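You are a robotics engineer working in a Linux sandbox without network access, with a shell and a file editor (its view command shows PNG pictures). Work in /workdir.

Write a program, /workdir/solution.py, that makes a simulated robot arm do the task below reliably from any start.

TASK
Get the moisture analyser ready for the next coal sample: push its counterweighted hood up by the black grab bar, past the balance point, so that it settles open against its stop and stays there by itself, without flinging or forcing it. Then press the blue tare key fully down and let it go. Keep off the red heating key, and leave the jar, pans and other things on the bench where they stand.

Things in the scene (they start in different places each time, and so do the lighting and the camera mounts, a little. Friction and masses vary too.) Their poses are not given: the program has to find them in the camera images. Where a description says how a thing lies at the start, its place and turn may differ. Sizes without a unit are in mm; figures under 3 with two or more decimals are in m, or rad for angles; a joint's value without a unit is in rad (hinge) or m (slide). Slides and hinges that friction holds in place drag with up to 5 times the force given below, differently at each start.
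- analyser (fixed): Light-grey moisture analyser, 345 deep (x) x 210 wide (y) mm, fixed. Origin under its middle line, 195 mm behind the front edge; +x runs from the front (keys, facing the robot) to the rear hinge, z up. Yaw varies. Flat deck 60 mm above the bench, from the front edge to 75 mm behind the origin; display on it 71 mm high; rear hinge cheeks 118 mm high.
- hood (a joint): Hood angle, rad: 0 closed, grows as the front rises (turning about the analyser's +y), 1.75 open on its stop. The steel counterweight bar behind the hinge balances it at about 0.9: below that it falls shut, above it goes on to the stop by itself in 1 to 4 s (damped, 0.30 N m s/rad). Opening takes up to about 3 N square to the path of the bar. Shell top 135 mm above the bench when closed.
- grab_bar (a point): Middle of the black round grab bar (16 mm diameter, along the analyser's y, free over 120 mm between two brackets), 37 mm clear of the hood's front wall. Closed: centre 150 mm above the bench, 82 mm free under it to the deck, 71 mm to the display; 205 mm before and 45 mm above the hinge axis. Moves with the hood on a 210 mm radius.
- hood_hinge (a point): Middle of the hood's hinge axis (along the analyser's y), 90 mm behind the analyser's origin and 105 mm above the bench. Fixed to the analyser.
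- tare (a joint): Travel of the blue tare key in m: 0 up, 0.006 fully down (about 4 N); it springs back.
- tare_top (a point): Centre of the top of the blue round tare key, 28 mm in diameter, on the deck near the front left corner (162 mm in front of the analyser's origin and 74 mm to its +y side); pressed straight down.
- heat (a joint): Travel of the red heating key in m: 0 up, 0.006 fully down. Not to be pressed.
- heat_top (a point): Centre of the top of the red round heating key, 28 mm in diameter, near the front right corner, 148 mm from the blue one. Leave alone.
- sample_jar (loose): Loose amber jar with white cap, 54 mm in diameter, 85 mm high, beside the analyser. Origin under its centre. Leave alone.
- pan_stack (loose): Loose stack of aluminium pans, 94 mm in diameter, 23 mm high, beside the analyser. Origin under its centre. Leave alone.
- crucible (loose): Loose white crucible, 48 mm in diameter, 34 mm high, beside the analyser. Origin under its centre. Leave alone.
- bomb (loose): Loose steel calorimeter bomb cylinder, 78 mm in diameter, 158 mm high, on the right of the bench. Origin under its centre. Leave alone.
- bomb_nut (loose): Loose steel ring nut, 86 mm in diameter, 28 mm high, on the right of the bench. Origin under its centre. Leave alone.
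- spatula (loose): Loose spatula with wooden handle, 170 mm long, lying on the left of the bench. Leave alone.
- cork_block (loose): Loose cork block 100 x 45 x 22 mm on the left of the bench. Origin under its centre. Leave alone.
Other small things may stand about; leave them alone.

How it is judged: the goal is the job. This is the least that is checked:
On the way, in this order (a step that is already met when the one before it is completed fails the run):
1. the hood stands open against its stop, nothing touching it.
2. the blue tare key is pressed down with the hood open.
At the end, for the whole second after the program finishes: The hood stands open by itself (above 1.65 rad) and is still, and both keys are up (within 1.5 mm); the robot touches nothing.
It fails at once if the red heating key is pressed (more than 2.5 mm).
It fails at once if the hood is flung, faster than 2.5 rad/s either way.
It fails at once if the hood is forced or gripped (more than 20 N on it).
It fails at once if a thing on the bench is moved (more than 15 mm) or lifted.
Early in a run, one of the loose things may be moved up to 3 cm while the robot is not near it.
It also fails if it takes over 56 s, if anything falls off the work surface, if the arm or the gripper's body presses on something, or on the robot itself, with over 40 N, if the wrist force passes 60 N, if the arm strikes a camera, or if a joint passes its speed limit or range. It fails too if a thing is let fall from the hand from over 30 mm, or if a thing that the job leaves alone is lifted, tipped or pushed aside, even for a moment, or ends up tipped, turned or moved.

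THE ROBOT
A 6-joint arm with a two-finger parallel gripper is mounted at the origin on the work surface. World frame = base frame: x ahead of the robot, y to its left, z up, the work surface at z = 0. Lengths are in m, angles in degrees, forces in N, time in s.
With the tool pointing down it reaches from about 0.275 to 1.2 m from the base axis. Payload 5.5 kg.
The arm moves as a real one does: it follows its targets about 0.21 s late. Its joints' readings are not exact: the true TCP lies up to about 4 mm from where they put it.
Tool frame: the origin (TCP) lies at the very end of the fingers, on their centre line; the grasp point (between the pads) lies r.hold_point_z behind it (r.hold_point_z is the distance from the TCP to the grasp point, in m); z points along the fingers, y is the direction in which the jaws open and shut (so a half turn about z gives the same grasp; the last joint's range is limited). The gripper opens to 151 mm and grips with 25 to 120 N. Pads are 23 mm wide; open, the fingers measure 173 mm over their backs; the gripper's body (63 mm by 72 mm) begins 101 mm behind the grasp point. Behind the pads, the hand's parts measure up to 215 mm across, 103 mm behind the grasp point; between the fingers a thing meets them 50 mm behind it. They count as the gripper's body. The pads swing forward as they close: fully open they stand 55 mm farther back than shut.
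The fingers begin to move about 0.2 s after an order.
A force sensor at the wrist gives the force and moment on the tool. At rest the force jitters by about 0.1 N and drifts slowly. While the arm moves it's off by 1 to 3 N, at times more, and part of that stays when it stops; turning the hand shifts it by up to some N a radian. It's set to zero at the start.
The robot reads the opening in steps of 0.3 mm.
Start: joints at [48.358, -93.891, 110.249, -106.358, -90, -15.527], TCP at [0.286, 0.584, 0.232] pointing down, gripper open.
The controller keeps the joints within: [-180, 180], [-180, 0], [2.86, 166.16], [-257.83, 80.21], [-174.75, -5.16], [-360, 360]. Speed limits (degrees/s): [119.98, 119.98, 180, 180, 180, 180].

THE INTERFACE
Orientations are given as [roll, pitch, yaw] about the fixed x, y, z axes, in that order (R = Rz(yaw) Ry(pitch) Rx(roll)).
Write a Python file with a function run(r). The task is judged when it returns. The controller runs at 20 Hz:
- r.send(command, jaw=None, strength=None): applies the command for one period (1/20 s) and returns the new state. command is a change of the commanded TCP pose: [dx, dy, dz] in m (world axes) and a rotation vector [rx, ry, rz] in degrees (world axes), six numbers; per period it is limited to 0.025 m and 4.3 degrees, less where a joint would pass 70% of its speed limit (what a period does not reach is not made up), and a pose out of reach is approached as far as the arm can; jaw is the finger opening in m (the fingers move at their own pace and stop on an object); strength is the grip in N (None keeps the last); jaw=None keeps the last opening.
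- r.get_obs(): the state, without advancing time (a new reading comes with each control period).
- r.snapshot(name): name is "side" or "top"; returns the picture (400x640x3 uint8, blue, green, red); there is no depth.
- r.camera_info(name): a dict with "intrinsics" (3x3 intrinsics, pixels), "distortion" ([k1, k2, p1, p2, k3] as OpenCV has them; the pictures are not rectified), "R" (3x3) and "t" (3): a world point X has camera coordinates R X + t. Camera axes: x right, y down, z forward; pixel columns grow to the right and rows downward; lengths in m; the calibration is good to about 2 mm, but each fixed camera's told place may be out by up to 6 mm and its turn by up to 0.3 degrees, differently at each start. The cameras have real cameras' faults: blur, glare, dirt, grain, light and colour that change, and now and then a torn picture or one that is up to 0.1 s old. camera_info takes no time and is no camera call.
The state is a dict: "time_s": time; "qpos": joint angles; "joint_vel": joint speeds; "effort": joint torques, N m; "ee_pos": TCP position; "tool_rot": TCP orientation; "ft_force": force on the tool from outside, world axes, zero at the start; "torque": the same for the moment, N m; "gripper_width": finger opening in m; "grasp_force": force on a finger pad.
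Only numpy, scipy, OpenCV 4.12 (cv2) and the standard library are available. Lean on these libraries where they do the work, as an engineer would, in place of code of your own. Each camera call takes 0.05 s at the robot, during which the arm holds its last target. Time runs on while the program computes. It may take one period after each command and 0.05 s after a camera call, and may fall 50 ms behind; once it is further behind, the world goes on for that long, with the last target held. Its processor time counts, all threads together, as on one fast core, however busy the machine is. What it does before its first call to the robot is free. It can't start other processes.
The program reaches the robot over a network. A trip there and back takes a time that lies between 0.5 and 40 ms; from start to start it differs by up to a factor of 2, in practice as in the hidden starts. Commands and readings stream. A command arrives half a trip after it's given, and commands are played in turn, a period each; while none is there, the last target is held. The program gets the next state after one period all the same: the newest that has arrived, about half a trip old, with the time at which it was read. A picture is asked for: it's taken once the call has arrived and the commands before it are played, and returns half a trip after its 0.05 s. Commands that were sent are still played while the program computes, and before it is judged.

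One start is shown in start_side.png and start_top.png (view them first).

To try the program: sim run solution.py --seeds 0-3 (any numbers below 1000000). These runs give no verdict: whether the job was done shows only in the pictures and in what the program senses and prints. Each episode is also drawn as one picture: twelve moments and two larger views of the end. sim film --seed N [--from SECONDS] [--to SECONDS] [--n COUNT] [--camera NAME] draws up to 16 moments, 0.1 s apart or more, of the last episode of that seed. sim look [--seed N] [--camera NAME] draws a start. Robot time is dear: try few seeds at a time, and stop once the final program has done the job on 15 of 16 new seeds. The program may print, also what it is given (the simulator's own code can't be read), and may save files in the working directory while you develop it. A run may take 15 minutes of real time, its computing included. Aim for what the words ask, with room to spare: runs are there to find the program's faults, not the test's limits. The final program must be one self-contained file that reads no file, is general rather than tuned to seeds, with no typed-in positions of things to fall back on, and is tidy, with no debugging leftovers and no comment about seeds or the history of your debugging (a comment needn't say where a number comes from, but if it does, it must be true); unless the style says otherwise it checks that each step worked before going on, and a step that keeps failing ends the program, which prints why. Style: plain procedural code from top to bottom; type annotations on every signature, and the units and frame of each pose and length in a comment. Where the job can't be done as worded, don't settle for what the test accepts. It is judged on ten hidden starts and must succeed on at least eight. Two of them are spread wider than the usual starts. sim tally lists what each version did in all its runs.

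View /workdir/start_side.png

View /workdir/start_top.png

```bash
cd /workdir; ls -la; sim --help; nproc; python3 -c "import cv2,scipy;print(cv2.__version__,scipy.__version__)"
```

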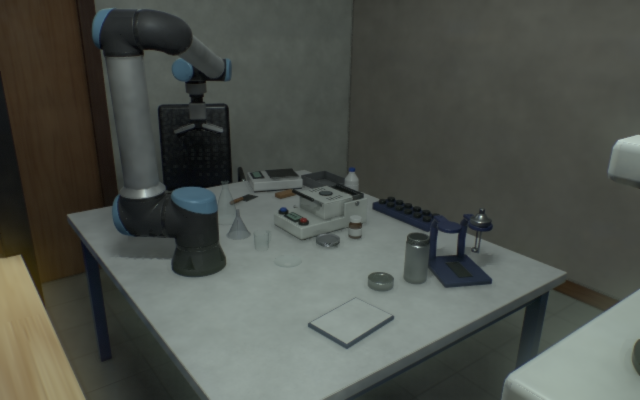

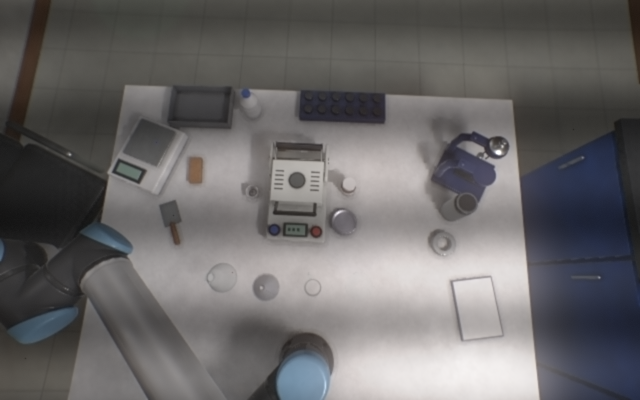

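```text
total 468
drwxr-xr-x  3 agent agent   4096 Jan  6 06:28 .
drwxr-xr-x 23 root  root    4096 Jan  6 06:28 ..
drwxr-xr-x  2 agent agent   4096 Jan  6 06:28 pics
-rw-r--r--  1 agent agent 223034 Jan  1  1970 start_side.png
-rw-r--r--  1 agent agent 240017 Jan  1  1970 start_top.png
usage: sim [-h] {run,look,film,tally} ...

positional arguments:
  {run,look,film,tally}

options:
  -h, --help            show this help message and exit
4
4.12.0 1.16.1
```

```bash
cd /workdir; for c in run look film tally; do sim $c --help; done; ls pics
cat > cap.py <<'E'
import numpy as np, cv2, pickle, time
def run(r):
    o=r.get_obs(); print(o, r.hold_point_z, [a for a in dir(r) if not a.startswith('_')])
    d={'obs':o}
    for n in ('top','side'):
        d[n]=[r.snapshot(n) for _ in range(8)]
        d[n+'_info']=r.camera_info(n); print(d[n+'_info'])
    print(r.get_obs()['time_s'])
    pickle.dump(d,open('/workdir/cap_%d.pkl'%int(time.time()*1000),'wb'))
E
sim run cap.py --seeds 0-3; ls . pics
```

```text
usage: sim run [-h] [--seeds SEEDS] [--film] program

positional arguments:
  program

options:
  -h, --help     show this help message and exit
  --seeds SEEDS
  --film
usage: sim look [-h] [--seed SEED] [--camera CAMERA]

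options:
  -h, --help       show this help message and exit
  --seed SEED
  --camera CAMERA
usage: sim film [-h] [--seed SEED] [--from START] [--to STOP] [--n N]
                [--camera CAMERA]

options:
  -h, --help       show this help message and exit
  --seed SEED
  --from START
  --to STOP
  --n N
  --camera CAMERA
usage: sim tally [-h] [program]

positional arguments:
  program

options:
  -h, --help  show this help message and exit
seed 0: ran (2.43 s)
  peaks (forces smoothed over 0.04 s; joint_speed as a share of its limit): {'wrist_N': 0.03, 'joint_speed': 0.0}
  printed:
    {'time_s': 0.0, 'qpos': array([  48.35739787,  -93.89071232,  110.24899421, -106.35806052,
            -90.00024037,  -15.52778025]), 'joint_vel': array([ 0.09559449, -0.06127736, -0.16710888, -0.09067144, -0.10190226,
           -0.00031616]), 'effort': array([ 6.19810940e-03, -4.06910286e+01, -4.71781060e+01, -4.54384757e+00,
           -7.39039049e-03,  2.90955620e-03]), 'ee_pos': array([0.28612861, 0.58364773, 0.23200666]), 'tool_rot': array([1.79999828e+02, 2.77638764e-04, 6.38851781e+01]), 'ft_force': array([0., 0., 0.]), 'torque': array([-7.05816934e-05, -9.93106976e-04,  6.00740738e-04]), 'grasp_force': 0.0, 'gripper_width': 0.150912} 0.018 ['PlanningError', 'camera_info', 'get_obs', 'hold_point_z', 'send', 'snapshot']
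    {'intrinsics': array([[355.48888889,   0.        , 319.5       ],
           [  0.        , 355.48888889, 199.5       ],
           [  0.        ,   0.        ,   1.        ]]), 'distortion': array([-0.05,  0.06,  0.  ,  0.  ,  0.  ]), 'R': array([[-0.0237017 , -0.99971644, -0.00229454],
           [-0.97533935,  0.02362742, -0.21944225],
           [ 0.21943424, -0.0029632 , -0.97562279]]), 't': array([-0.009687  ,  0.54909397,  1.19400217])}
    {'intrinsics': array([[506.91111111,   0.        , 316.12222222],
           [  0.        , 506.37777778, 202.12222222],
           [  0.        ,   0.        ,   1.        ]]), 'distortion': array([0., 0., 0., 0., 0.]), 'R': array([[ 0.78641529, -0.6176337 ,  0.00892206],
           [-0.20598373, -0.27583574, -0.93887451],
           [ 0.58234156,  0.73650747, -0.34414394]]), 't': array([-0.43843164,  0.20615693,  1.79489138])}
    1.1167
seed 1: ran (2.38 s)
  peaks (forces smoothed over 0.04 s; joint_speed as a share of its limit): {'wrist_N': 0.03, 'joint_speed': 0.0}
  printed:
    {'time_s': 0.0, 'qpos': array([  48.35768855,  -93.89044592,  110.24858883, -106.35834987,
            -90.00015825,  -15.52701137]), 'joint_vel': array([-0.02746359,  0.02547   , -0.14086272, -0.02401558,  0.24052996,
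            0.15495487]), 'effort': array([ 7.71658430e-03, -4.07002108e+01, -4.71746403e+01, -4.54280767e+00,
            3.47419617e-04,  6.62940439e-03]), 'ee_pos': array([0.28612936, 0.58365421, 0.23200908]), 'tool_rot': array([ 1.79999792e+02, -1.57044687e-04,  6.38846999e+01]), 'ft_force': array([0., 0., 0.]), 'torque': array([0.01151067, 0.00767334, 0.00433735]), 'grasp_force': 0.0, 'gripper_width': 0.150912} 0.018 ['PlanningError', 'camera_info', 'get_obs', 'hold_point_z', 'send', 'snapshot']
    {'intrinsics': array([[355.48888889,   0.        , 319.5       ],
           [  0.        , 355.48888889, 199.5       ],
           [  0.        ,   0.        ,   1.        ]]), 'distortion': array([-0.05,  0.06,  0.  ,  0.  ,  0.  ]), 'R': array([[-3.80853915e-02, -9.99226082e-01, -9.83566065e-03],
           [-9.73240228e-01,  3.93234654e-02, -2.26400360e-01],
           [ 2.26611917e-01,  9.49914255e-04, -9.73984670e-01]]), 't': array([0.0140516 , 0.54507862, 1.21447817])}
    {'intrinsics': array([[506.91111111,   0.        , 316.12222222],
           [  0.        , 506.37777778, 202.12222222],
           [  0.        ,   0.        ,   1.        ]]), 'distortion': array([0., 0., 0., 0., 0.]), 'R': array([[ 0.77785791, -0.62794039, -0.02505865],
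           [-0.23936655, -0.25917398, -0.93569894],
           [ 0.5810686 ,  0.73383903, -0.35190845]]), 't': array([-0.42249601,  0.22429449,  1.79109538])}
    1.075
seed 2: ran (2.53 s)
  peaks (forces smoothed over 0.04 s; joint_speed as a share of its limit): {'wrist_N': 0.03, 'joint_speed': 0.0}
  printed:
    {'time_s': 0.0, 'qpos': array([  48.35807981,  -93.89043597,  110.24877579, -106.35808763,
            -90.00047451,  -15.52677817]), 'joint_vel': array([-0.04965485, -0.08563433,  0.12425947,  0.04759615,  0.15430399,
           -0.13116525]), 'effort': array([ 6.22326453e-03, -4.07063832e+01, -4.71783796e+01, -4.54398716e+00,
           -6.75501247e-03, -4.93536706e-03]), 'ee_pos': array([0.28612459, 0.58365197, 0.23200624]), 'tool_rot': array([1.7999961e+02, 3.7000071e-04, 6.3884858e+01]), 'ft_force': array([0., 0., 0.]), 'torque': array([-0.0001767 ,  0.00167225,  0.00126103]), 'grasp_force': 0.0, 'gripper_width': 0.150912} 0.018 ['PlanningError', 'camera_info', 'get_obs', 'hold_point_z', 'send', 'snapshot']
    {'intrinsics': array([[355.48888889,   0.        , 319.5       ],
           [  0.        , 355.48888889, 199.5       ],
           [  0.        ,   0.        ,   1.        ]]), 'distortion': array([-0.05,  0.06,  0.  ,  0.  ,  0.  ]), 'R': array([[-0.09317105, -0.99564681,  0.00256593],
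           [-0.97045247,  0.09023668, -0.22378416],
           [ 0.22257845, -0.02334032, -0.97463535]]), 't': array([0.02990477, 0.55213263, 1.21917896])}
    {'intrinsics': array([[506.91111111,   0.        , 316.12222222],
           [  0.        , 506.37777778, 202.12222222],
           [  0.        ,   0.        ,   1.        ]]), 'distortion': array([0., 0., 0., 0., 0.]), 'R': array([[ 0.77959662, -0.62618334,  0.01111415],
           [-0.21549234, -0.28486556, -0.9340314 ],
           [ 0.58804095,  0.72577271, -0.35701795]]), 't': array([-0.44356117,  0.22017763,  1.79475729])}
    1.225
seed 3: ran (2.44 s)
  peaks (forces smoothed over 0.04 s; joint_speed as a share of its limit): {'wrist_N': 0.03, 'joint_speed': 0.0}
  printed:
    {'time_s': 0.0, 'qpos': array([  48.35779789,  -93.89048828,  110.24848545, -106.35812066,
            -89.99976702,  -15.52716454]), 'joint_vel': array([-0.07896085,  0.08301273,  0.03057158,  0.08301935,  0.01132292,
           -0.08937585]), 'effort': array([ 3.62569359e-04, -4.07167534e+01, -4.71799572e+01, -4.53613126e+00,
           -3.45070038e-03, -8.95540822e-04]), 'ee_pos': array([0.28612579, 0.5836561 , 0.23201027]), 'tool_rot': array([-1.79999809e+02, -1.81348811e-04,  6.38849624e+01]), 'ft_force': array([0., 0., 0.]), 'torque': array([-0.00906172,  0.00141931,  0.00690797]), 'grasp_force': 0.0, 'gripper_width': 0.150912} 0.018 ['PlanningError', 'camera_info', 'get_obs', 'hold_point_z', 'send', 'snapshot']
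    {'intrinsics': array([[355.48888889,   0.        , 319.5       ],
           [  0.        , 355.48888889, 199.5       ],
           [  0.        ,   0.        ,   1.        ]]), 'distortion': array([-0.05,  0.06,  0.  ,  0.  ,  0.  ]), 'R': array([[ 0.0229908 , -0.9997225 , -0.00513323],
           [-0.98068947, -0.02155502, -0.19437988],
           [ 0.19421529,  0.00950306, -0.9809129 ]]), 't': array([-0.00809347,  0.52983062,  1.23323915])}
    {'intrinsics': array([[506.91111111,   0.        , 316.12222222],
           [  0.        , 506.37777778, 202.12222222],
           [  0.        ,   0.        ,   1.        ]]), 'distortion': array([0., 0., 0., 0., 0.]), 'R': array([[ 0.77925069, -0.62658028,  0.01286579],
           [-0.20555806, -0.27492924, -0.93923362],
           [ 0.59204244,  0.72925378, -0.34303743]]), 't': array([-0.4292253 ,  0.21112918,  1.78418376])}
    1.1333
4 run
.:
cap.py
cap_1799216958788.pkl
cap_1799216959701.pkl
cap_1799216959814.pkl
cap_1799216960916.pkl
pics
start_side.png
start_top.png

pics:
```

```bash
cd /workdir; cat > v.py <<'E'
import numpy as np, cv2, pickle, glob
rows=[]
for f in sorted(glob.glob('cap_*.pkl')):
    d=pickle.load(open(f,'rb'))
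    t=np.median(d['top'],0).astype(np.uint8); s=np.median(d['side'],0).astype(np.uint8)
    rows.append(np.vstack([cv2.resize(t[110:290,230:390],None,fx=3,fy=3,interpolation=cv2.INTER_CUBIC),cv2.resize(s[150:270,240:400],None,fx=3,fy=3,interpolation=cv2.INTER_CUBIC)]))
    for n in('top','side'):
        i=d[n+'_info'];print(n,-i['R'].T@i['t'])
cv2.imwrite('v.png',np.hstack(rows))
d=pickle.load(open(sorted(glob.glob('cap_*.pkl'))[0],'rb'))
E
python3 v.py; sim look --seed 0 --camera foo; sim look --seed 0; ls pics
```

View /workdir/v.png

```text
top [ 0.28027149 -0.00839025  1.31264706]
side [-0.67843909 -1.51202127  0.81586375]
top [ 0.2733184  -0.01911986  1.28536792]
side [-0.65798553 -1.53587561  0.8151682 ]
top [0.26724177 0.008408   1.31173672]
side [-0.66214539 -1.51761546  0.85134319]
top [ 0.25581238 -0.00854731  1.30642732]
side [-0.65841883 -1.52154671  0.82958654]
picture: /workdir/pics/look_2.png
look_2.png
refused: cameras: side, top
```

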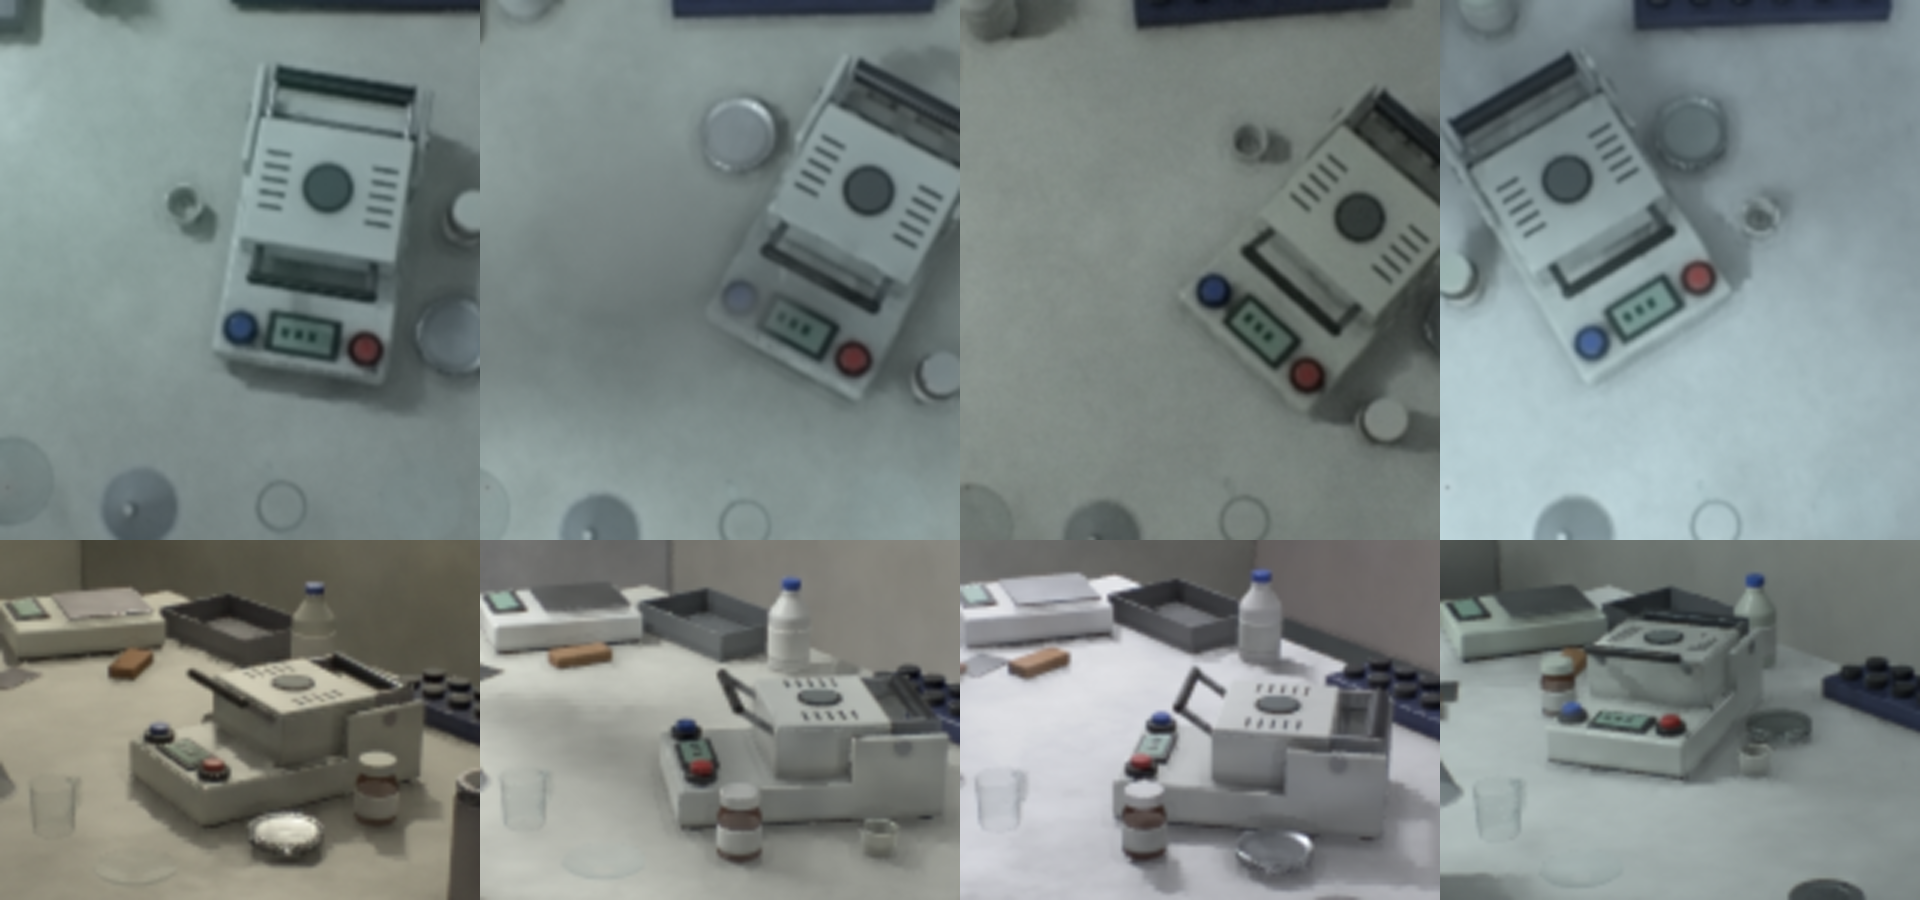

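```bash
cd /workdir; mkdir -p caps; rm cap_*.pkl; cat > cap.py <<'E'
import numpy as np, cv2, pickle, time
def run(r):
    d={}
    for n in ('top','side'):
        d[n]=[r.snapshot(n) for _ in range(5)]
        d[n+'_info']=r.camera_info(n)
    k='%06d'%int(abs(d['top_info']['t'][0])*1e8%1e6)
    print(k)
    pickle.dump(d,open('/workdir/caps/%s.pkl'%k,'wb'))
E
sim run cap.py --seeds 0-15 | grep -v -e peaks -e printed | paste - - ; ls pics
cat > kin.py <<'E'
import numpy as np
from scipy.spatial.transform import Rotation as Ro
def fk(q,P,L=0,all=False):
    d1,a2,a3,d4,d5,d6=P
    T=np.diag([-1.,-1,1,1]);Ts=[]
    for t,d,a,al in zip(np.radians(q),[d1,0,0,d4,d5,d6+L],[0,a2,a3,0,0,0],[np.pi/2,0,0,np.pi/2,-np.pi/2,0]):
        c,s,ca,sa=np.cos(t),np.sin(t),np.cos(al),np.sin(al)
        T=T@np.array([[c,-s*ca,s*sa,a*c],[s,c*ca,-c*sa,a*s],[0,sa,ca,d],[0,0,0,1]]);Ts.append(T)
    return Ts if all else T
E10=(0.1807,-0.6127,-0.57155,0.17415,0.11985,0.11655)
C10=(0.1273,-0.612,-0.5723,0.163941,0.1157,0.0922)
if __name__=='__main__':
  for P in (E10,C10):
    T=fk([48.358, -93.891, 110.249, -106.358, -90, -15.527],P);print(T[:3,3],Ro.from_matrix(T[:3,:3]).as_euler('xyz',degrees=True))
E
python3 kin.py
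```

View /workdir/pics/look_2.png

```text
seed 0: ran (2.0 s)	    968699
seed 1: ran (1.97 s)	    405159
seed 2: ran (2.07 s)	    990476
seed 3: ran (2.02 s)	    809346
seed 4: ran (2.13 s)	    740925
seed 5: ran (1.98 s)	    335402
seed 6: ran (2.01 s)	    787567
seed 7: ran (2.04 s)	    281246
seed 8: ran (2.01 s)	    956195
seed 9: ran (1.97 s)	    928273
seed 10: ran (2.07 s)	    939380
seed 11: ran (1.99 s)	    949543
seed 12: ran (2.08 s)	    073400
seed 13: ran (1.97 s)	    337551
seed 14: ran (1.98 s)	    039557
seed 15: ran (2.01 s)	    525797
16 run	
look_2.png
[0.28627316 0.58404847 0.5144674 ] [-1.80000000e+02  1.27222187e-14 -2.61150000e+01]
[0.29165464 0.57473681 0.48450779] [-1.80000000e+02  1.27222187e-14 -2.61150000e+01]
```

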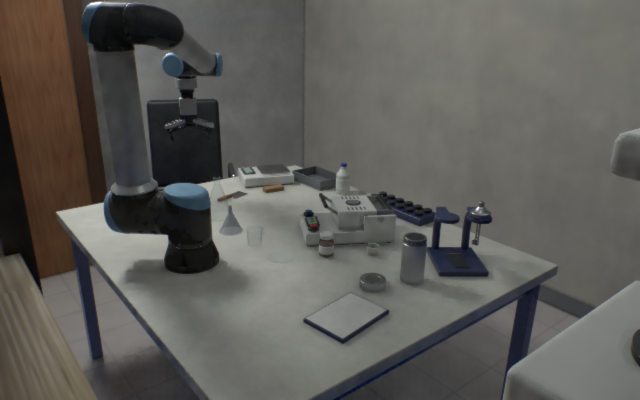

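```bash
cd /workdir; i=0; for k in 968699 405159 990476 809346 740925 335402 787567 281246 956195 928273 939380 949543 073400 337551 039557 525797; do mv caps/$k.pkl caps/s$(printf %02d $i).pkl; i=$((i+1)); done
cat > v.py <<'E'
import numpy as np, cv2, pickle, glob
def proj(info,P):
    return cv2.projectPoints(P.reshape(-1,3).astype(float),cv2.Rodrigues(info['R'])[0],info['t'],info['intrinsics'],info['distortion'])[0].reshape(P.shape[:-1]+(2,))
if __name__=='__main__':
  T=[]
  for f in sorted(glob.glob('caps/*.pkl')):
    d=pickle.load(open(f,'rb'))
    t=np.median(d['top'],0).astype(np.uint8)
    X,Y=np.meshgrid(np.arange(1.0,0.25,-.002),np.arange(.45,-.45,-.002),indexing='ij')
    uv=proj(d['top_info'],np.stack([X,Y,0*X+.07],-1)).astype(np.float32)
    T.append(cv2.remap(t,uv[...,0],uv[...,1],cv2.INTER_CUBIC))
  cv2.imwrite('v.png',np.vstack([np.hstack(T[i:i+4]) for i in range(0,16,4)]))
E
python3 v.py
```

View /workdir/v.png

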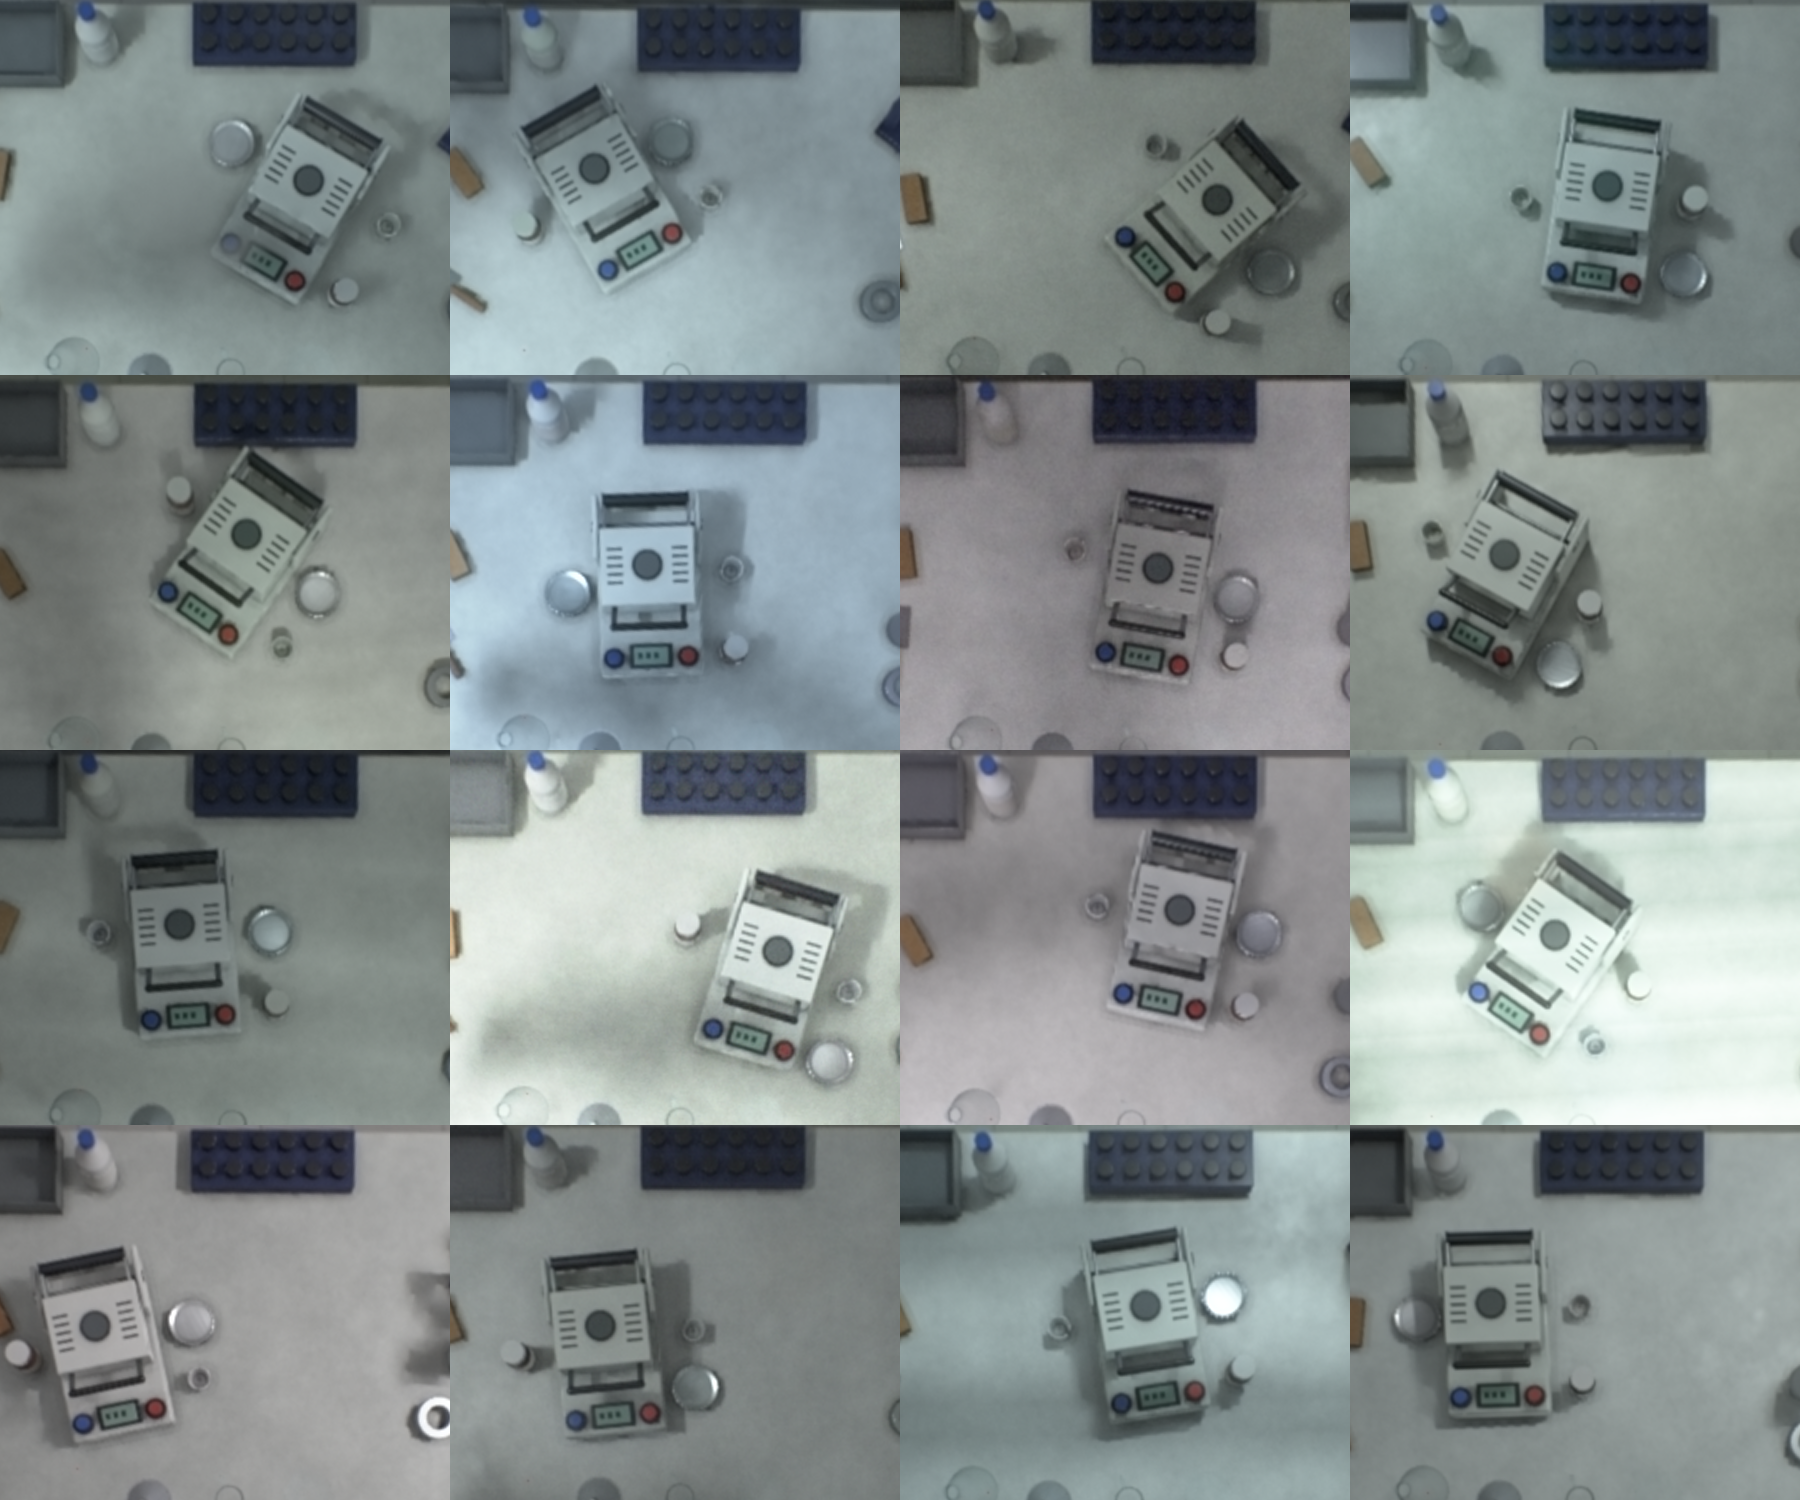

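```bash
cd /workdir; cat > m.py <<'E'
import numpy as np, cv2, pickle, glob, time
from scipy.optimize import minimize
from v import proj
def world(p,P):
    c,s=np.cos(p[2]),np.sin(p[2]); return P@np.array([[c,s,0],[-s,c,0],[0,0,1]])+[p[0],p[1],0]
def samp(im,info,P):
    uv=proj(info,P).astype(np.float32); return cv2.remap(im,uv[...,0],uv[...,1],cv2.INTER_LINEAR,borderMode=cv2.BORDER_REPLICATE)
def grid(x0,x1,y0,y1,z,s):
    X,Y=np.meshgrid(np.arange(x0,x1+s/2,s),np.arange(y0,y1+s/2,s),indexing='ij'); return np.stack([X,Y,0*X+z],-1)
def pat(k,P):
    x,y=P[...,0],abs(P[...,1])
    if k==0: return ((np.hypot(x+.162,y-.074)<.02)*1.+((abs(x+.162)<.025)&(y<.044))*1.-.6*((abs(x+.162)<.018)&(y<.036)))*((x>-.19)&(x<-.134))
    if k==1: return 1.*(np.hypot(x,y)<.03)
    return 1.*((abs(x+.115)<.008)&(y<.072))
B=[(-.192,-.132,-.1,.1,.07),(-.048,.048,-.048,.048,.135),(-.132,-.098,-.09,.09,.15)]
def find(g,info):
    s=.005;best=(-9,)
    ims=[samp(g,info,grid(.1,1.2,-.7,.7,b[4],s)).astype(np.float32) for b in B]
    G=grid(-.22,.22,-.22,.22,0,s)
    for yaw in np.radians(np.arange(-90,91,5)):
        L=world([0,0,-yaw],G);sc=0
        for k,b in enumerate(B):
            m=((L[...,0]>b[0])&(L[...,0]<b[1])&(L[...,1]>b[2])&(L[...,1]<b[3]))
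            t=pat(k,L);t=(t-t[m].mean())*m;t/=np.linalg.norm(t)
            sc=sc+np.clip(-cv2.matchTemplate(ims[k],t.astype(np.float32),cv2.TM_CCORR),0,None)**.5
        _,v,_,l=cv2.minMaxLoc(sc)
        if v>best[0]:best=(v,.32+l[1]*s,-.48+l[0]*s,yaw)
    Gs=[grid(*b,.002) for b in B];Ts=[cv2.GaussianBlur(pat(k,G),(0,0),1.3) for k,G in enumerate(Gs)]
    def f(p): return sum(np.corrcoef(samp(g,info,world(p,G)).ravel(),T.ravel())[0,1] for G,T in zip(Gs,Ts))
    p=np.array(best[1:]);r=minimize(f,p,method='Nelder-Mead',options=dict(initial_simplex=np.vstack([p,p+np.diag([.004,.004,.04])]),xatol=2e-4,fatol=1e-4))
    return r.x,-r.fun/3
if __name__=='__main__':
  acc={};poses=[]
  for f in sorted(glob.glob('caps/*.pkl')):
    d=pickle.load(open(f,'rb'));t=np.median(d['top'],0).astype(np.float32);s=np.median(d['side'],0).astype(np.float32)
    t0=time.time();p,sc=find(np.log(t.mean(2)+5),d['top_info']);print(f,p.round(4),round(sc,3),round(time.time()-t0,2));poses.append(p)
    for z in(.07,.135,.15):
        a=samp(t,d['top_info'],world(p,grid(-.22,.18,-.12,.12,z,.0005)));acc.setdefault(z,[]).append(a/a.mean()*140)
  pickle.dump(poses,open('poses.pkl','wb'))
  o=[]
  for z,a in acc.items():
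    a=np.mean(a,0)[::-1,::-1].clip(0,255).astype(np.uint8).copy()
    for x in range(-220,181,20): cv2.putText(a,str(x),(0,int((180-x)*2)+4),0,.35,(0,0,255));a[min(int((180-x)*2),800),30::6]=(0,0,255)
    for y in range(-100,101,20): a[::6,int((120-y)*2)]=(0,0,255)
    o.append(a)
  cv2.imwrite('v.png',np.hstack(o))
E
python3 m.py
```

View /workdir/v.png

```text
caps/s00.pkl [ 0.6176 -0.1573 -0.5309] 0.844 0.6
caps/s01.pkl [0.6399 0.152  0.5178] 0.86 0.75
caps/s02.pkl [ 0.5811 -0.1712 -0.8361] 0.874 0.76
caps/s03.pkl [ 0.6074 -0.0609 -0.1485] 0.835 0.71
caps/s04.pkl [ 0.6581 -0.0393 -0.6123] 0.872 0.51
caps/s05.pkl [0.5995 0.0531 0.0289] 0.892 0.67
caps/s06.pkl [ 0.5948 -0.0616 -0.1772] 0.891 0.49
caps/s07.pkl [ 0.6166  0.1339 -0.4886] 0.785 0.65
caps/s08.pkl [0.6296 0.0874 0.0749] 0.887 0.53
caps/s09.pkl [ 0.578  -0.1932 -0.2968] 0.91 0.54
caps/s10.pkl [ 0.6579 -0.1031 -0.2172] 0.906 0.56
caps/s11.pkl [ 0.6091  0.0392 -0.6059] 0.861 0.51
caps/s12.pkl [0.5782 0.2465 0.2104] 0.872 0.56
caps/s13.pkl [0.5798 0.1407 0.1008] 0.848 0.6
caps/s14.pkl [ 0.6176 -0.0378  0.1587] 0.807 0.56
caps/s15.pkl [0.6218 0.1605 0.028 ] 0.833 0.6
```

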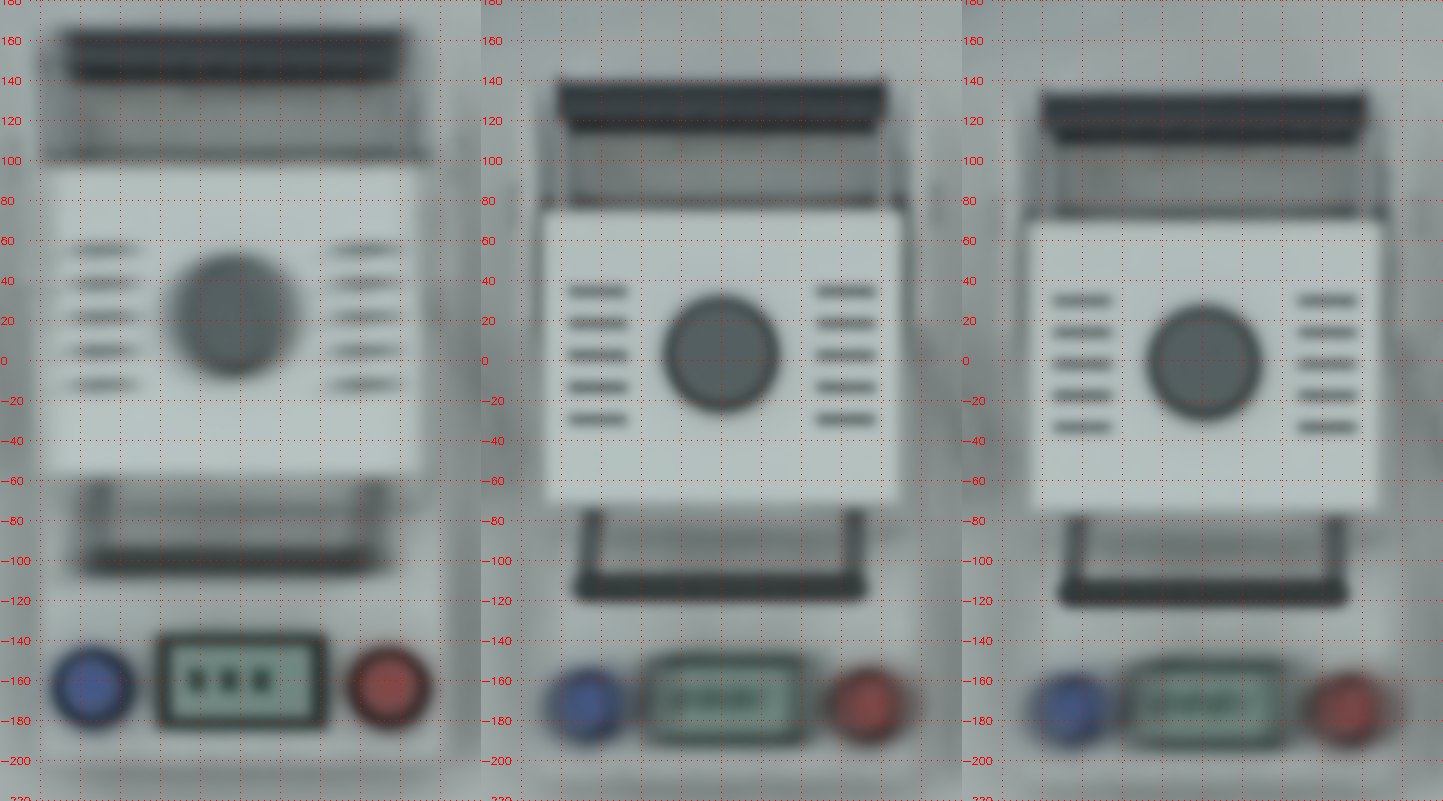

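```bash
cd /workdir; cat > k2.py <<'E'
from kin import *
from scipy.optimize import least_squares
q0=np.array([48.358, -93.891, 110.249, -106.358, -90, -15.527])
def ik(p,R,q):
    def f(q):
        T=fk(q,E10,.2825);Rt=T[:3,:3]@Ro.from_euler('z',-90,degrees=True).as_matrix()
        return np.r_[T[:3,3]-p,.3*Ro.from_matrix(Rt@R.T).as_rotvec()]
    r=least_squares(f,q);return r.x,r.cost
if __name__=='__main__':
  print(Ro.from_matrix(fk(q0,E10)[:3,:3]@Ro.from_euler('z',-90,degrees=True).as_matrix()).as_euler('xyz',degrees=True))
  for o in [(.55,0,0),(.6,0,0),(.58,-.17,-.85),(.58,.17,-.85),(.58,-.2,.85),(.58,.2,.85),(.53,.25,.3)]:
    for pitch in (35,45,55,65):
        c,s=np.cos(o[2]),np.sin(o[2]);p=np.array([o[0]-.11*c,o[1]-.11*s,.12])
        q=q0
        for a in np.linspace(0,1,6):
            R=Ro.from_euler('xyz',[180,-(90-pitch)*a,np.degrees(o[2])*a+64*(1-a)],degrees=True).as_matrix()
            q,cst=ik(p*a+(1-a)*np.array([.286,.584,.23]),R,q)
        Ts=fk(q,E10,all=True)
        print(o,pitch,q.round(0),'%.0e'%cst,[T[:3,3].round(2).tolist() for T in Ts[2:]])
E
python3 k2.py
cat > tri.py <<'E'
from m import *
poses=pickle.load(open('poses.pkl','rb'));T=[]
for p,f in zip(poses,sorted(glob.glob('caps/*.pkl'))):
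    d=pickle.load(open(f,'rb'));s=np.median(d['side'],0).astype(np.uint8)
    u=proj(d['side_info'],world(p,np.array([[-.162,0,.07]])))[0];x0,y0=int(u[0])-25,int(u[1])-16
    c=cv2.resize(s[y0:y0+32,x0:x0+50],None,fx=9,fy=9,interpolation=cv2.INTER_CUBIC);c=np.clip(c*(170/np.median(c)),0,255).astype(np.uint8)
    for y in(.074,-.074):
      for z in(.06,.07,.08):
        u=(proj(d['side_info'],world(p,np.array([[-.162,y,z]])))[0]-[x0,y0]+.5)*9;cv2.circle(c,tuple(int(a) for a in u),2,(0,255,255),-1)
    T.append(c)
cv2.imwrite('v.png',np.vstack([np.hstack(T[i:i+4]) for i in range(0,16,4)]))
E
python3 tri.py
```

View /workdir/v.png

```text
[-1.80000000e+02 -1.27222187e-14  6.38850000e+01]
(0.55, 0, 0) 35 [ -90. -190.  158.  -58.  -41.  -90.] 1e-03 [[-0.0, 0.12, 0.38], [0.17, 0.12, 0.38], [0.17, 0.0, 0.38], [0.26, 0.0, 0.31]]
(0.55, 0, 0) 45 [ -90. -186.  155.  -59.  -47.  -90.] 7e-05 [[-0.0, 0.12, 0.41], [0.17, 0.12, 0.41], [0.17, 0.0, 0.41], [0.25, 0.0, 0.33]]
(0.55, 0, 0) 55 [ -56. -157.  159. -113.  -62.  -50.] 1e-12 [[0.0, -0.01, 0.4], [0.15, 0.09, 0.4], [0.21, 0.0, 0.45], [0.28, 0.0, 0.35]]
(0.55, 0, 0) 65 [ -40. -138.  153. -125.  -74.  -37.] 1e-23 [[0.07, -0.06, 0.44], [0.18, 0.07, 0.44], [0.27, -0.0, 0.48], [0.32, -0.0, 0.38]]
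(0.6, 0, 0) 35 [ -90. -193.  160.  -56.  -36.  -90.] 4e-05 [[-0.0, 0.12, 0.35], [0.17, 0.12, 0.35], [0.17, -0.0, 0.35], [0.27, -0.0, 0.29]]
(0.6, 0, 0) 45 [ -57. -155.  165. -128.  -54.  -47.] 5e-20 [[0.0, -0.01, 0.34], [0.15, 0.09, 0.34], [0.21, 0.0, 0.4], [0.29, 0.0, 0.32]]
(0.6, 0, 0) 55 [ -42. -136.  158. -140.  -68.  -36.] 6e-22 [[0.07, -0.06, 0.39], [0.18, 0.07, 0.39], [0.26, -0.0, 0.45], [0.33, -0.0, 0.35]]
(0.6, 0, 0) 65 [ -33. -126.  151. -136.  -77.  -30.] 1e-23 [[0.13, -0.09, 0.44], [0.23, 0.06, 0.44], [0.32, -0.0, 0.48], [0.37, -0.0, 0.38]]
(0.58, -0.17, -0.85) 35 [  -3.  -92.  159. -203. -126.   30.] 2e-17 [[0.2, -0.01, 0.26], [0.21, 0.16, 0.26], [0.29, 0.16, 0.35], [0.35, 0.09, 0.28]]
(0.58, -0.17, -0.85) 45 [  -9. -105.  156. -179. -117.   30.] 3e-19 [[0.2, -0.03, 0.33], [0.23, 0.14, 0.33], [0.32, 0.12, 0.4], [0.38, 0.06, 0.32]]
(0.58, -0.17, -0.85) 55 [ -15. -111.  151. -160. -109.   29.] 2e-21 [[0.21, -0.06, 0.39], [0.26, 0.11, 0.39], [0.36, 0.08, 0.45], [0.4, 0.03, 0.35]]
(0.58, -0.17, -0.85) 65 [ -20. -112.  145. -145. -102.   26.] 5e-23 [[0.23, -0.09, 0.44], [0.29, 0.08, 0.44], [0.4, 0.04, 0.48], [0.43, 0.0, 0.38]]
(0.58, 0.17, -0.85) 35 [  42.  -84.  134. -139. -145.   91.] 5e-20 [[0.32, 0.29, 0.35], [0.2, 0.42, 0.35], [0.29, 0.5, 0.35], [0.35, 0.43, 0.28]]
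(0.58, 0.17, -0.85) 45 [  37.  -89.  133. -138. -135.   84.] 1e-24 [[0.33, 0.25, 0.39], [0.23, 0.39, 0.39], [0.32, 0.46, 0.4], [0.38, 0.4, 0.32]]
(0.58, 0.17, -0.85) 55 [  32.  -93.  132. -136. -124.   78.] 2e-14 [[0.35, 0.21, 0.43], [0.26, 0.36, 0.43], [0.36, 0.42, 0.45], [0.4, 0.37, 0.35]]
(0.58, 0.17, -0.85) 65 [  25.  -97.  131. -132. -114.   72.] 8e-17 [[0.36, 0.17, 0.47], [0.29, 0.33, 0.47], [0.4, 0.38, 0.48], [0.43, 0.34, 0.38]]
(0.58, -0.2, 0.85) 35 [ -78.  -86.  125.  -89.  -49. -142.] 5e-21 [[0.1, -0.48, 0.43], [0.27, -0.44, 0.43], [0.29, -0.53, 0.35], [0.35, -0.46, 0.28]]
(0.58, -0.2, 0.85) 45 [ -74.  -91.  126.  -97.  -54. -132.] 8e-22 [[0.12, -0.44, 0.46], [0.29, -0.39, 0.46], [0.32, -0.49, 0.4], [0.38, -0.43, 0.32]]
(0.58, -0.2, 0.85) 55 [ -69.  -94.  127. -104.  -60. -123.] 2e-22 [[0.15, -0.41, 0.48], [0.32, -0.35, 0.48], [0.36, -0.45, 0.45], [0.4, -0.4, 0.35]]
(0.58, -0.2, 0.85) 65 [ -64.  -97.  127. -110.  -67. -115.] 7e-23 [[0.19, -0.38, 0.5], [0.34, -0.3, 0.5], [0.4, -0.41, 0.48], [0.43, -0.37, 0.38]]
(0.58, 0.2, 0.85) 35 [ -57. -122.  155. -102.  -38. -116.] 8e-18 [[0.08, -0.13, 0.39], [0.23, -0.03, 0.39], [0.29, -0.13, 0.35], [0.35, -0.06, 0.28]]
(0.58, 0.2, 0.85) 45 [ -48. -123.  152. -113.  -45.  -99.] 8e-21 [[0.11, -0.12, 0.42], [0.24, -0.01, 0.42], [0.32, -0.09, 0.4], [0.38, -0.03, 0.32]]
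(0.58, 0.2, 0.85) 55 [ -38. -120.  148. -121.  -55.  -85.] 1e-23 [[0.16, -0.12, 0.44], [0.26, 0.02, 0.44], [0.36, -0.05, 0.45], [0.4, -0.0, 0.35]]
(0.58, 0.2, 0.85) 65 [ -27. -116.  144. -124.  -66.  -75.] 1e-13 [[0.21, -0.11, 0.47], [0.29, 0.05, 0.47], [0.4, -0.01, 0.48], [0.43, 0.03, 0.38]]
(0.53, 0.25, 0.3) 35 [ -42. -200.  167.  -93.  -46.  -44.] 2e-05 [[-0.07, 0.06, 0.28], [0.04, 0.19, 0.28], [0.12, 0.13, 0.35], [0.21, 0.16, 0.28]]
(0.53, 0.25, 0.3) 45 [ -17. -151.  166. -145.  -66.  -26.] 7e-21 [[0.02, -0.0, 0.33], [0.07, 0.16, 0.33], [0.16, 0.13, 0.4], [0.23, 0.16, 0.32]]
(0.53, 0.25, 0.3) 55 [  -7. -136.  159. -146.  -76.  -20.] 8e-15 [[0.08, -0.01, 0.38], [0.11, 0.16, 0.38], [0.21, 0.15, 0.45], [0.27, 0.17, 0.35]]
(0.53, 0.25, 0.3) 65 [  -1. -127.  152. -138.  -82.  -17.] 1e-16 [[0.15, -0.0, 0.43], [0.15, 0.17, 0.43], [0.26, 0.17, 0.48], [0.31, 0.18, 0.38]]
```

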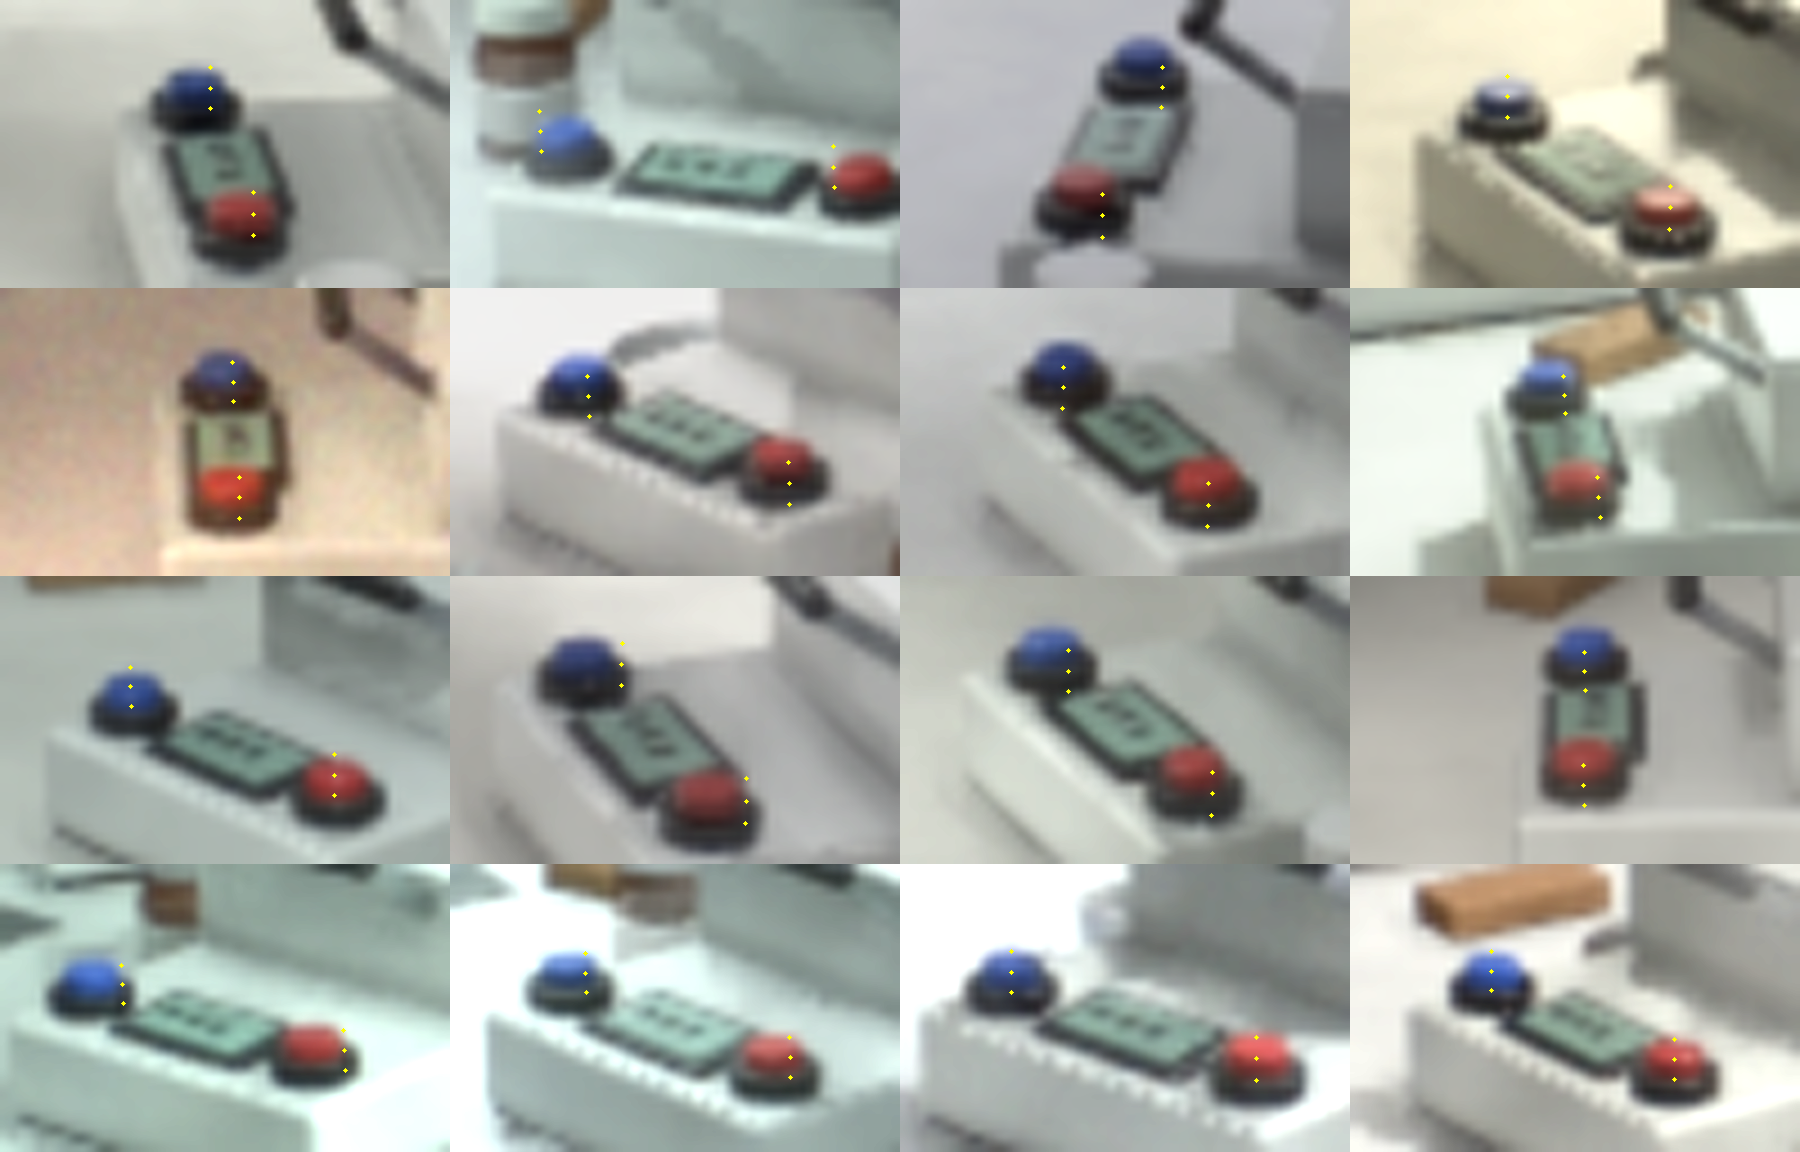

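```bash
cd /workdir; cat > k3.py <<'E'
from k2 import *
rng=np.random.default_rng(0)
for pitch,slew in((50,25),(52,30),(55,25)):
  Q=[];bad=0
  for n in range(120):
    o=(rng.uniform(.54,.72),rng.uniform(-.3,.3),rng.uniform(-1.05,1.05))
    c,s=np.cos(o[2]),np.sin(o[2]);tip=np.array([o[0]-.112*c,o[1]-.112*s,.095])
    Rs=[Ro.from_euler('ZYX',[np.degrees(o[2]),pitch-90,180+b],degrees=True) for b in(slew,-slew)]
    R=max(Rs,key=lambda R:np.linalg.norm((tip-R.apply([0,0,.4]))[:2]))
    p=tip-R.apply([0,0,.07]);q=q0;R0=Ro.from_euler('xyz',[180,0,64],degrees=True)
    for a in np.linspace(0,1,5):
        q,cst=ik(p*a+(1-a)*np.array([.286,.584,.23]),(Ro.from_rotvec((R*R0.inv()).as_rotvec()*a)*R0).as_matrix(),q)
    bad+=cst>1e-8;Q.append(np.r_[q,np.linalg.norm(fk(q,E10,all=True)[4][:2,3])])
  print(pitch,slew,bad,np.min(Q,0).round(2),np.max(Q,0).round(2))
E
python3 k3.py
```

```text
50 25 0 [ -88.33 -132.5    78.29 -171.29 -136.02 -134.29    0.27] [ 48.82 -57.05 160.83 -70.42 -44.58 114.39   0.98]
52 30 0 [-225.35 -208.02   82.49 -163.76 -136.97 -205.76    0.31] [ 46.46 -59.44 157.12  16.26 -44.72 116.63   0.95]
55 25 0 [ -90.47 -126.34   89.33 -167.03 -132.06 -129.36    0.33] [ 47.64 -66.1  154.52 -73.93 -48.11 108.     0.89]
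```

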